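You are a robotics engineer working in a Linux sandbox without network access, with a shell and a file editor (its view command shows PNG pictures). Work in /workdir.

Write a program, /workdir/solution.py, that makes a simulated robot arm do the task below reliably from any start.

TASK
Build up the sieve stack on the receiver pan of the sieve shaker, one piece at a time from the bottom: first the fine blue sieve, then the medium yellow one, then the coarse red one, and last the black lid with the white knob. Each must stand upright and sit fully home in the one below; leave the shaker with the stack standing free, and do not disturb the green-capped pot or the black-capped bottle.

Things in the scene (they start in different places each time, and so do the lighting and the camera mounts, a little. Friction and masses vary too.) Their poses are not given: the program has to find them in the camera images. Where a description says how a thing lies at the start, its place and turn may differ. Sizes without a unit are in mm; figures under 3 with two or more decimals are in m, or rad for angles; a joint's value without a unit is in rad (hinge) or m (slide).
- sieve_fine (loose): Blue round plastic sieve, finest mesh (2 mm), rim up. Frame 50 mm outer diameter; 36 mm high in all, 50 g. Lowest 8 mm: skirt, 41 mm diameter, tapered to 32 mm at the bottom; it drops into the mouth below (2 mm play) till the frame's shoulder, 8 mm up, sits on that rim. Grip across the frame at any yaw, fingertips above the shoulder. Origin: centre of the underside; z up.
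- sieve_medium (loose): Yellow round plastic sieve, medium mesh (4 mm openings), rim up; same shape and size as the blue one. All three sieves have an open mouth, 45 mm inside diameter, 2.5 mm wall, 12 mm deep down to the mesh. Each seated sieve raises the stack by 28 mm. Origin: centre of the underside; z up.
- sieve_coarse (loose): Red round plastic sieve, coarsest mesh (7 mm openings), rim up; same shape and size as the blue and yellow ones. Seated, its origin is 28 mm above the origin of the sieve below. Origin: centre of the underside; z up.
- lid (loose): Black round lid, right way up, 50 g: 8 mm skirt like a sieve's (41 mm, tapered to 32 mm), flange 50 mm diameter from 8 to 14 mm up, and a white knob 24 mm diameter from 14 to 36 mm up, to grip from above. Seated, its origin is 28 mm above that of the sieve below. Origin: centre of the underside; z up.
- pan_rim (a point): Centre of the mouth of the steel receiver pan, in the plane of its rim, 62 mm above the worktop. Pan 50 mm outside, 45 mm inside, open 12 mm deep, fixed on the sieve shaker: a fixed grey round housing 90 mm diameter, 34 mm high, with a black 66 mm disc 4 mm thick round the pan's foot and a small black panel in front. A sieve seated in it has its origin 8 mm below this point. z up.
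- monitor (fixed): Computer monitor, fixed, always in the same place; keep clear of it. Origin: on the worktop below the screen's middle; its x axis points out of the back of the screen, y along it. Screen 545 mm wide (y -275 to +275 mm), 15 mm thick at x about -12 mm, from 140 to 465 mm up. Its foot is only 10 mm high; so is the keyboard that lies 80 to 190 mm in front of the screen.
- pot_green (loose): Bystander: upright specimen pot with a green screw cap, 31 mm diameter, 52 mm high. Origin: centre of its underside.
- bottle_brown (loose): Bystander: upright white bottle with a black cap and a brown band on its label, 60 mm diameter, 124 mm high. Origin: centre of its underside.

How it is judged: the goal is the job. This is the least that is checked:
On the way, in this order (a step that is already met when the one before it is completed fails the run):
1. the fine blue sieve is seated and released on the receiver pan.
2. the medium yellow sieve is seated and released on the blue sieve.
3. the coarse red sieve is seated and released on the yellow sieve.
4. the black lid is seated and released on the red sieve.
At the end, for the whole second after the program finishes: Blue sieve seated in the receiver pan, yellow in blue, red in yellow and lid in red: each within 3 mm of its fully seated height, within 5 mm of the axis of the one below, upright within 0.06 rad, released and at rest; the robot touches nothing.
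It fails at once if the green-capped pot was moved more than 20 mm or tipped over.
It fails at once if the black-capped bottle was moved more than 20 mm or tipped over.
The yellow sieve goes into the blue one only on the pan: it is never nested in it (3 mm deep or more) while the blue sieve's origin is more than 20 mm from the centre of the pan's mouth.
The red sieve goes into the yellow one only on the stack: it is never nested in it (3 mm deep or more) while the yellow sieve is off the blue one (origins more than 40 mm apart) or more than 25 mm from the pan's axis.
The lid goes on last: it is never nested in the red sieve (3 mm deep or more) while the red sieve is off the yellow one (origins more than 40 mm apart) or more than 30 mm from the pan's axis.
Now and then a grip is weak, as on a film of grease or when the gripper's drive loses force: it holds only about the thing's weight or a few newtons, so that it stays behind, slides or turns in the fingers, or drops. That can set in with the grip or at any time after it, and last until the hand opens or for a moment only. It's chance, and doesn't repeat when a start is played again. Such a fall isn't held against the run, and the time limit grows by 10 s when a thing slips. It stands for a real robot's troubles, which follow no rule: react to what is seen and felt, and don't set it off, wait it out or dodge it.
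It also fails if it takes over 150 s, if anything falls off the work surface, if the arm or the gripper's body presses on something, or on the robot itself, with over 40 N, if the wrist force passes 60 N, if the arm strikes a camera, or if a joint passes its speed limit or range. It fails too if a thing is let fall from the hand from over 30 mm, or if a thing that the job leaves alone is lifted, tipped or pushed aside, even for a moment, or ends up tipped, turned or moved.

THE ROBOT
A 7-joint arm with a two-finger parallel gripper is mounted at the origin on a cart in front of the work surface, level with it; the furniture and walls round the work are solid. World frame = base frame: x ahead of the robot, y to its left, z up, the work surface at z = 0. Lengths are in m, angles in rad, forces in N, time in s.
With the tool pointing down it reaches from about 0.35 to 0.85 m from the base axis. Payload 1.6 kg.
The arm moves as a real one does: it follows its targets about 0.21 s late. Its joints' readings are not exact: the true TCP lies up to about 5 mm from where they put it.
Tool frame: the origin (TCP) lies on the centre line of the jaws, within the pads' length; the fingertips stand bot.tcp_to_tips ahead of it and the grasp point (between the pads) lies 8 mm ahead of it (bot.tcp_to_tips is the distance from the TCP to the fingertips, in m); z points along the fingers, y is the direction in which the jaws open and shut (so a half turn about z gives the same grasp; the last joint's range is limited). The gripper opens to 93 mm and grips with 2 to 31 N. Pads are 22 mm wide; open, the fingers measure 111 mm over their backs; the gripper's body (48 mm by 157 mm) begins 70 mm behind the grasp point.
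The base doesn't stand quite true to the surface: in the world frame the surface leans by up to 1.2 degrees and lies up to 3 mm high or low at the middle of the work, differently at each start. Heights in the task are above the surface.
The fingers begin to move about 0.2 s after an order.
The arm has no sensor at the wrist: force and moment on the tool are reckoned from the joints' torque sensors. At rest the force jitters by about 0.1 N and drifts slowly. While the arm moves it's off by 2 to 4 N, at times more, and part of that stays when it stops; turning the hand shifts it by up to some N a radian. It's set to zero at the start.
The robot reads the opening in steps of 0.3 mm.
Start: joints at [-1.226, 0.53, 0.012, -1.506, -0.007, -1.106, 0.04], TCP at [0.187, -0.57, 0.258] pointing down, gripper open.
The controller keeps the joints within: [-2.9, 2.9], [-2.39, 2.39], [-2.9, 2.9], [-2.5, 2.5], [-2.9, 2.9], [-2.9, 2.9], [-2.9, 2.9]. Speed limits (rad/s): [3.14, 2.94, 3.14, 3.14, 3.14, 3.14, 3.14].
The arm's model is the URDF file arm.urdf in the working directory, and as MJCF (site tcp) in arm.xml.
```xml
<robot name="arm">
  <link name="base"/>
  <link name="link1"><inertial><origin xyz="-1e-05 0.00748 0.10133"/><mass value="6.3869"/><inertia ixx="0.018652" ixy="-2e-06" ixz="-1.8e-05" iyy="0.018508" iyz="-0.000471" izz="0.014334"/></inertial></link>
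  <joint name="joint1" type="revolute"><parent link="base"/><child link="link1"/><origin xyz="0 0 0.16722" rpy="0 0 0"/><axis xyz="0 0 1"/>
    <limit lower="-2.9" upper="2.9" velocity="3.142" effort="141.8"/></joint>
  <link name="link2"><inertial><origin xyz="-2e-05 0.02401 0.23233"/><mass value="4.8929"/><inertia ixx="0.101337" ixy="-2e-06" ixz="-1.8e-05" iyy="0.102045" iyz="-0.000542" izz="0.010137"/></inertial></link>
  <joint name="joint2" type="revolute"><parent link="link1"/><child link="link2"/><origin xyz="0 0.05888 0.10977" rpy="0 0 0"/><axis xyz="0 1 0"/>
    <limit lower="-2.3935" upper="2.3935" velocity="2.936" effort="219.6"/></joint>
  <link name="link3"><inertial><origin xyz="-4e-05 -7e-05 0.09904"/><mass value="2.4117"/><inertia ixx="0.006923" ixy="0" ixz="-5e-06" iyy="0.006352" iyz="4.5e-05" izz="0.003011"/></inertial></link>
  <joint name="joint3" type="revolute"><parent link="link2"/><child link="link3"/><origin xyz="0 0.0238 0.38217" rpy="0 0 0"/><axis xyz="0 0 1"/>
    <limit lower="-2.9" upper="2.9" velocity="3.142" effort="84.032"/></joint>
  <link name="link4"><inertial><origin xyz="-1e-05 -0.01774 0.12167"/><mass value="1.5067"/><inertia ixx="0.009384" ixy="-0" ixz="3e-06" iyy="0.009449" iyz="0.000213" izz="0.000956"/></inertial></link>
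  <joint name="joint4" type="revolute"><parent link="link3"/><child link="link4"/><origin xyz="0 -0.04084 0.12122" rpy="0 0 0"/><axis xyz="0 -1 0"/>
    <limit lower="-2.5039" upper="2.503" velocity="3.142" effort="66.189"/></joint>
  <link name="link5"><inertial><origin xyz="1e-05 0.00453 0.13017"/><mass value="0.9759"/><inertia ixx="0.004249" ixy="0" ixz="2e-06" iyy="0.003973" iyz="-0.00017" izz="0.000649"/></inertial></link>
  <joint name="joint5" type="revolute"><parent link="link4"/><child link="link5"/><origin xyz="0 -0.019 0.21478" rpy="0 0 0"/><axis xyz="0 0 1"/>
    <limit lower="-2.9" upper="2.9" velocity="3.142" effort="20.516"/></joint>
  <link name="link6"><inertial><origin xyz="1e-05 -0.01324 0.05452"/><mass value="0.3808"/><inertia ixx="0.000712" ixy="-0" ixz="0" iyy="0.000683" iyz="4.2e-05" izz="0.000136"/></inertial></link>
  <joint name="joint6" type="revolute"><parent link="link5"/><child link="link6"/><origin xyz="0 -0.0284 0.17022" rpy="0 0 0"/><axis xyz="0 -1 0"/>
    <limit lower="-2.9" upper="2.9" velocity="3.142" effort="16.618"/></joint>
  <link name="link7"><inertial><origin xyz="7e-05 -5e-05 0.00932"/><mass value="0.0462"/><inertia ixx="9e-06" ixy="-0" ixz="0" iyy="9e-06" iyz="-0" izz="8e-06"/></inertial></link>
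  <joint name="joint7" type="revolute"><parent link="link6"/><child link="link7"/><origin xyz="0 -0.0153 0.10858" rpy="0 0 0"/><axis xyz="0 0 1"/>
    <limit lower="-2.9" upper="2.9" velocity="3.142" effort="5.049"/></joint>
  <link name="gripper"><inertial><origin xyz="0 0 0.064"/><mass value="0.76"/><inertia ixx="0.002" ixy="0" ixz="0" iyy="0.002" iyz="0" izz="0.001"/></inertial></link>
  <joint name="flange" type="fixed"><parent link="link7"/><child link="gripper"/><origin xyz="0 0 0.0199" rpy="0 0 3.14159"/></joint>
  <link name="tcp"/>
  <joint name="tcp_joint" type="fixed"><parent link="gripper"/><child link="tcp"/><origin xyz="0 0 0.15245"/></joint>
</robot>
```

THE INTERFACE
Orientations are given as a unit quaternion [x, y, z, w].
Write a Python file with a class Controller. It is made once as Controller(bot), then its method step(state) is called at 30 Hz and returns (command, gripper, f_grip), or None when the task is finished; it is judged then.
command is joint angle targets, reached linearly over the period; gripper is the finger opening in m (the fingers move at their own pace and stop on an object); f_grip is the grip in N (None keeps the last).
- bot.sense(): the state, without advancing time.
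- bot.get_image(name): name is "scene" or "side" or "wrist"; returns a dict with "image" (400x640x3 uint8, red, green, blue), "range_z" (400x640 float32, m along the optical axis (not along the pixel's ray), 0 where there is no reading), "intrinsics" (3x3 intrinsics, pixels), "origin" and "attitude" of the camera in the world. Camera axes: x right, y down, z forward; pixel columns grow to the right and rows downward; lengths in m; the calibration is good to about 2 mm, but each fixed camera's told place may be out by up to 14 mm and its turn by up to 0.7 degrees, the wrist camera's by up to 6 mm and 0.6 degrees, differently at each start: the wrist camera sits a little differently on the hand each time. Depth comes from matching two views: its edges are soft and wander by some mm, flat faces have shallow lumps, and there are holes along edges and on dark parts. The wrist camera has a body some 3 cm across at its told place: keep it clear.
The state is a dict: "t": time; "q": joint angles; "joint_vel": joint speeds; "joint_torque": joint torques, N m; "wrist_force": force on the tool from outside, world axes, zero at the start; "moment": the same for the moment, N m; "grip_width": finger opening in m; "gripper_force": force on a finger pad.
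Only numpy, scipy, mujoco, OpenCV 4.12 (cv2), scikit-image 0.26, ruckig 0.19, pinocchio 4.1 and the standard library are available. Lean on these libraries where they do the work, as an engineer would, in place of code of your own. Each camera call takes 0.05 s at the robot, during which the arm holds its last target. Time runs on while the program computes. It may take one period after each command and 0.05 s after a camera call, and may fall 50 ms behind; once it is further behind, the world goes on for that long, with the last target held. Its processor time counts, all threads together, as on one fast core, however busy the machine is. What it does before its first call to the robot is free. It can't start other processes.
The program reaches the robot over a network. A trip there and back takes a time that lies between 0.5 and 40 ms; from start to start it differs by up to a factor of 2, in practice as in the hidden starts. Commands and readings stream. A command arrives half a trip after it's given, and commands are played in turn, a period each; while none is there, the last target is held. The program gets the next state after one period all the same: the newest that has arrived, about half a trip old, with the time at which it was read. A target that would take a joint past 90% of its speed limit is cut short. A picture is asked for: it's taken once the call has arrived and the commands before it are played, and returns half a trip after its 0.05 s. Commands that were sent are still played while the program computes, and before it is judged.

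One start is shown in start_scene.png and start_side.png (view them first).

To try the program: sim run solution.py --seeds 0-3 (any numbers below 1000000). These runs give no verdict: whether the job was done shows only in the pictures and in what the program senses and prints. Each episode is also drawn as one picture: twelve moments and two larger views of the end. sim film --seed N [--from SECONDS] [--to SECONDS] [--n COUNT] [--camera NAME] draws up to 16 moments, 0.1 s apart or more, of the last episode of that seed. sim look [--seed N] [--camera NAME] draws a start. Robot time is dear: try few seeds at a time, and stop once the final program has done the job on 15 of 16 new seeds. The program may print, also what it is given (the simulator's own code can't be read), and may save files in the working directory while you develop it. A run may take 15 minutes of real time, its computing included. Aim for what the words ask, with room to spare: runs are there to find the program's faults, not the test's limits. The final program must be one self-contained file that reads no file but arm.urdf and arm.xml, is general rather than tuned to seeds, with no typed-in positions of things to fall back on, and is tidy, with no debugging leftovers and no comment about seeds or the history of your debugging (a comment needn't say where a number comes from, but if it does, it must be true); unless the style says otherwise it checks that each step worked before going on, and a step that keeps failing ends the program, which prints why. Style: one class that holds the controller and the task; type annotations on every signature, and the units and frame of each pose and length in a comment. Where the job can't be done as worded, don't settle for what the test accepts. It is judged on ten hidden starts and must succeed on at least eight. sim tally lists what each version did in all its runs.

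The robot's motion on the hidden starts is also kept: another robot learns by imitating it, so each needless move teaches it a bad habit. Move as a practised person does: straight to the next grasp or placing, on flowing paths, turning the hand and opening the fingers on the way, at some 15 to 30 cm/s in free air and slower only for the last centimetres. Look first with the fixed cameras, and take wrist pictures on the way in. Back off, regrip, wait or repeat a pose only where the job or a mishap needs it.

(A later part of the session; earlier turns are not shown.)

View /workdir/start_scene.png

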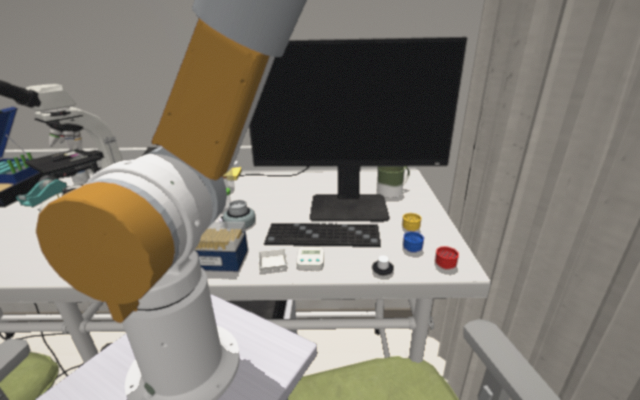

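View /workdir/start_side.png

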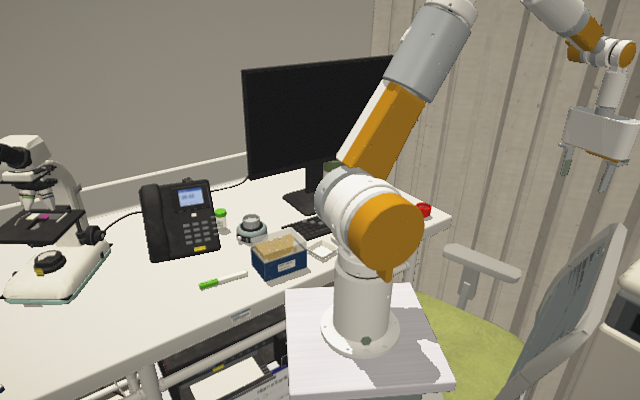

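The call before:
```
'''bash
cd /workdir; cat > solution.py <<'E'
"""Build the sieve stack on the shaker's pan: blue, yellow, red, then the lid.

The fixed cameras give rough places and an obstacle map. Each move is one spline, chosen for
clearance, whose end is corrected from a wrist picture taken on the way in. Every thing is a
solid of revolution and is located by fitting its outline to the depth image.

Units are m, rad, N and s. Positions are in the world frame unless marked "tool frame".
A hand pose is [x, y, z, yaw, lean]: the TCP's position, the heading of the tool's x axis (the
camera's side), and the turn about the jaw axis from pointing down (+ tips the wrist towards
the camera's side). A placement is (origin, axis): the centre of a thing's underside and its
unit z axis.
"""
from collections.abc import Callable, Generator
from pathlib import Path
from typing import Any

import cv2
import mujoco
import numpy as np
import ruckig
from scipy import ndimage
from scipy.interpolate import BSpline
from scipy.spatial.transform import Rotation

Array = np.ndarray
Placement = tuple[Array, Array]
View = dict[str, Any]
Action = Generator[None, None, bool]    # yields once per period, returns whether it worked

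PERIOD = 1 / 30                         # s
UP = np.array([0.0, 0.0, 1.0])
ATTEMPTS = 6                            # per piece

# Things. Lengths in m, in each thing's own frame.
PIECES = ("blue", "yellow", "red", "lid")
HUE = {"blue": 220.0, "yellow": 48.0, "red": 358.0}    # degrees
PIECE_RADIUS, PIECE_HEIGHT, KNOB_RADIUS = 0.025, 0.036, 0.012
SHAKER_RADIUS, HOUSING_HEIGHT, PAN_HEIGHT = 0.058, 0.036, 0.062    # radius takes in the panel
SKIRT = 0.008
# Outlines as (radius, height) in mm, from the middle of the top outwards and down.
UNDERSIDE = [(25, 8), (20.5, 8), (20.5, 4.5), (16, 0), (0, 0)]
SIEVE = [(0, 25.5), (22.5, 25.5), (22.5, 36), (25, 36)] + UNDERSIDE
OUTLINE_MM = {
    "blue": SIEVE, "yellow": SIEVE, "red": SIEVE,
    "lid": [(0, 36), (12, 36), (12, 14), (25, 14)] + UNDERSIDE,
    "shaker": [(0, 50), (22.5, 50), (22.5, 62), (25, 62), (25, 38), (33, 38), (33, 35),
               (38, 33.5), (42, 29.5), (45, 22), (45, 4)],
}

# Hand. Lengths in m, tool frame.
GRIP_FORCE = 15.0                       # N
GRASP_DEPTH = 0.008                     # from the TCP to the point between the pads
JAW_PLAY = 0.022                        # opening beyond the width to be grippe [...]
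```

View /workdir/pics/ims.png

```text
0 0.39s |s [ 0.59 -0.2 ] 0.57/0.03 |b [ 0.44 -0.23] 0.83/0.00 |y [ 0.39 -0.12] 0.65/0.18 |r [0.37 0.26] 0.47/0.00 |l [ 0.51 -0.29] 0.58/0.01 [[0.35, 0.23], [0.62, -0.19], [0.47, -0.22], [0.49, 0.39]]
1 0.38s |s [0.35 0.24] 0.40/0.04 |b [ 0.41 -0.18] 0.86/0.02 |y [ 0.61 -0.25] 0.75/0.15 |r [ 0.51 -0.23] 0.79/0.00 |l [ 0.53 -0.31] 0.61/0.00 [[0.36, 0.23], [0.54, -0.22], [0.62, 0.41], [0.65, -0.24]]
2 0.36s |s [0.35 0.24] 0.35/0.08 |b [ 0.53 -0.31] 0.71/0.00 |y [ 0.4  -0.15] 0.79/0.19 |r [ 0.62 -0.21] 0.73/0.00 |l [ 0.45 -0.28] 0.62/0.03 [[0.36, 0.24], [0.53, 0.43], [0.65, -0.21], [0.42, -0.14]]
3 0.38s |s [ 0.56 -0.2 ] 0.58/0.04 |b [ 0.42 -0.23] 0.81/0.04 |y [ 0.49 -0.29] 0.84/0.17 |r [ 0.41 -0.12] 0.71/0.00 |l [0.39 0.2 ] 0.32/0.03 [[0.35, 0.22], [0.59, -0.19], [0.45, -0.23], [0.63, 0.44]]
4 0.35s |s [ 0.62 -0.21] 0.58/0.04 |b [ 0.51 -0.23] 0.71/0.00 |y [ 0.47 -0.31] 0.86/0.17 |r [0.37 0.21] 0.48/0.00 |l [ 0.38 -0.17] 0.66/0.05 [[0.34, 0.22], [0.65, -0.23], [0.54, -0.21], [0.63, -0.18]]
5 0.35s |s [ 0.58 -0.21] 0.65/0.03 |b [ 0.4  -0.15] 0.82/0.02 |y [ 0.47 -0.25] 0.82/0.15 |r [0.39 0.22] 0.59/0.00 |l [ 0.49 -0.33] 0.68/0.02 [[0.62, -0.2], [0.35, 0.23], [0.62, 0.41], [0.42, -0.15]]
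6 0.36s |s [0.35 0.27] 0.44/0.04 |b [ 0.51 -0.32] 0.76/0.00 |y [ 0.56 -0.19] 0.71/0.17 |r [ 0.44 -0.15] 0.71/0.00 |l [ 0.47 -0.23] 0.55/0.04 [[0.37, 0.25], [0.6, -0.18], [0.49, 0.38], [0.54, -0.33]]
7 0.35s |s [0.39 0.27] 0.46/0.07 |b [ 0.4  -0.19] 0.77/0.01 |y [ 0.47 -0.31] 0.83/0.17 |r [ 0.55 -0.22] 0.72/0.00 |l [ 0.47 -0.22] 0.52/0.02 [[0.38, 0.25], [0.59, -0.21], [0.43, -0.19], [0.52, -0.31]]
8 0.39s |s [ 0.57 -0.25] 0.61/0.09 |b [ 0.43 -0.24] 0.82/0.00 |y [ 0.46 -0.34] 0.82/0.15 |r [0.43 0.25] 0.61/0.00 |l [ 0.41 -0.16] 0.61/0.01 [[0.61, -0.24], [0.34, 0.22], [0.56, 0.42], [0.46, -0.23]]
9 0.35s |s [ 0.65 -0.2 ] 0.53/0.05 |b [ 0.53 -0.29] 0.77/0.00 |y [ 0.46 -0.25] 0.87/0.14 |r [0.4  0.24] 0.54/0.00 |l [ 0.43 -0.16] 0.58/0.10 [[0.36, 0.23], [0.5, -0.24], [0.62, 0.43], [0.65, -0.2]]
10 0.35s |s [ 0.59 -0.21] 0.58/0.05 |b [ 0.45 -0.21] 0.75/0.00 |y [ 0.42 -0.14] 0.66/0.12 |r [ 0.52 -0.33] 0.80/0.00 |l [0.34 0.22] 0.11/0.01 [[0.62, -0.21], [0.49, 0.36], [0.36, 0.2], [0.49, -0.2]]
11 0.34s |s [0.37 0.28] 0.56/0.10 |b [ 0.4  -0.17] 0.81/0.00 |y [ 0.47 -0.22] 0.79/0.16 |r [ 0.56 -0.18] 0.72/0.00 |l [ 0.55 -0.29] 0.57/0.01 [[0.36, 0.26], [0.6, -0.16], [0.59, 0.43], [0.5, -0.21]]
12 0.34s |s [0.35 0.23] 0.32/0.10 |b [ 0.41 -0.15] 0.79/0.02 |y [ 0.46 -0.27] 0.77/0.18 |r [ 0.54 -0.3 ] 0.84/0.00 |l [ 0.54 -0.21] 0.51/0.01 [[0.36, 0.23], [0.58, -0.3], [0.63, 0.4], [0.49, -0.27]]
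13 0.34s |s [0.41 0.27] 0.57/0.05 |b [ 0.48 -0.3 ] 0.83/0.01 |y [ 0.4  -0.18] 0.84/0.16 |r [ 0.57 -0.29] 0.72/0.00 |l [ 0.54 -0.18] 0.57/0.02 [[0.35, 0.2], [0.62, 0.43], [0.42, 0.29], [0.34, 0.25]]
14 0.35s |s [0.38 0.24] 0.44/0.07 |b [ 0.49 -0.29] 0.81/0.02 |y [ 0.42 -0.24] 0.82/0.14 |r [ 0.43 -0.16] 0.76/0.00 |l [ 0.66 -0.19] 0.46/0.03 [[0.36, 0.24], [0.45, -0.23], [0.52, -0.28], [0.46, -0.15]]
15 0.35s |s [ 0.64 -0.2 ] 0.52/0.05 |b [ 0.39 -0.17] 0.77/0.01 |y [ 0.5  -0.26] 0.75/0.14 |r [0.37 0.28] 0.76/0.00 |l [ 0.47 -0.35] 0.60/0.01 [[0.34, 0.22], [0.49, 0.38], [0.53, -0.26], [0.42, -0.16]]
16 0.36s |s [ 0.6  -0.19] 0.55/0.01 |b [ 0.41 -0.18] 0.80/0.02 |y [ 0.46 -0.25] 0.83/0.19 |r [ 0.53 -0.3 ] 0.69/0.00 |l [0.41 0.22] 0.45/0.00 [[0.33, 0.22], [0.62, -0.19], [0.46, 0.39], [0.5, -0.24]]
17 0.34s |s [0.39 0.25] 0.55/0.07 |b [ 0.49 -0.33] 0.75/0.00 |y [ 0.41 -0.13] 0.70/0.15 |r [ 0.63 -0.21] 0.77/0.00 |l [ 0.43 -0.22] 0.65/0.01 [[0.37, 0.23], [0.56, 0.42], [0.66, -0.2], [0.43, -0.13]]
18 0.42s |s [0.4 0.3] 0.54/0.07 |b [ 0.51 -0.21] 0.73/0.00 |y [ 0.4  -0.16] 0.79/0.13 |r [ 0.65 -0.18] 0.63/0.00 |l [ 0.48 -0.29] 0.61/0.02 [[0.34, 0.22], [0.45, 0.29], [0.54, -0.2], [0.42, -0.15]]
19 0.42s |s [0.38 0.25] 0.47/0.04 |b [ 0.44 -0.27] 0.88/0.01 |y [ 0.61 -0.2 ] 0.66/0.16 |r [ 0.53 -0.28] 0.78/0.00 |l [ 0.41 -0.16] 0.59/0.00 [[0.36, 0.24], [0.48, -0.26], [0.62, 0.44], [0.64, -0.19]]
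20 0.35s |s [0.38 0.21] 0.34/0.04 |b [ 0.41 -0.17] 0.80/0.04 |y [ 0.48 -0.23] 0.72/0.14 |r [ 0.52 -0.33] 0.77/0.00 |l [ 0.56 -0.22] 0.38/0.14 [[0.38, 0.22], [0.52, -0.22], [0.6, 0.41], [0.6, -0.21]]
21 0.36s |s [ 0.58 -0.19] 0.60/0.06 |b [ 0.55 -0.29] 0.80/0.00 |y [ 0.45 -0.21] 0.81/0.17 |r [ 0.4  -0.12] 0.74/0.00 |l [0.36 0.24] 0.24/0.03 [[0.34, 0.22], [0.55, 0.41], [0.61, -0.19], [0.49, -0.2]]
22 0.36s |s [0.35 0.26] 0.41/0.03 |b [ 0.57 -0.29] 0.66/0.00 |y [ 0.49 -0.31] 0.79/0.12 |r [ 0.47 -0.2 ] 0.79/0.00 |l [ 0.4  -0.16] 0.57/0.08 [[0.36, 0.24], [0.54, 0.41], [0.51, -0.19], [0.62, -0.29]]
23 0.36s |s [ 0.64 -0.2 ] 0.57/0.03 |b [ 0.49 -0.27] 0.72/0.00 |y [ 0.43 -0.22] 0.79/0.25 |r [0.42 0.23] 0.63/0.00 |l [ 0.41 -0.13] 0.60/0.01 [[0.34, 0.22], [0.52, 0.43], [0.47, -0.21], [0.64, -0.2]]
24 0.36s |s [0.42 0.25] 0.59/0.04 |b [ 0.45 -0.28] 0.78/0.00 |y [ 0.53 -0.17] 0.71/0.15 |r [ 0.39 -0.15] 0.81/0.00 |l [ 0.46 -0.19] 0.57/0.03 [[0.33, 0.22], [0.57, -0.15], [0.61, 0.45], [0.42, -0.14]]
25 0.36s |s [ 0.6  -0.21] 0.57/0.04 |b [ 0.42 -0.25] 0.79/0.00 |y [ 0.41 -0.15] 0.72/0.16 |r [ 0.56 -0.31] 0.70/0.00 |l [0.33 0.26] 0.26/0.15 [[0.34, 0.22], [0.63, -0.21], [0.6, -0.31], [0.64, 0.43]]
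26 0.37s |s [ 0.64 -0.2 ] 0.55/0.05 |b [ 0.41 -0.14] 0.77/0.00 |y [ 0.5  -0.22] 0.77/0.15 |r [0.35 0.27] 0.58/0.00 |l [ 0.46 -0.28] 0.59/0.02 [[0.54, 0.42], [0.35, 0.23], [0.54, -0.21], [0.64, -0.2]]
27 0.36s |s [0.36 0.27] 0.49/0.07 |b [ 0.48 -0.31] 0.82/0.00 |y [ 0.53 -0.24] 0.74/0.18 |r [ 0.42 -0.17] 0.84/0.00 |l [ 0.65 -0.21] 0.50/0.00 [[0.37, 0.25], [0.56, -0.24], [0.63, 0.42], [0.47, 0.38]]
```

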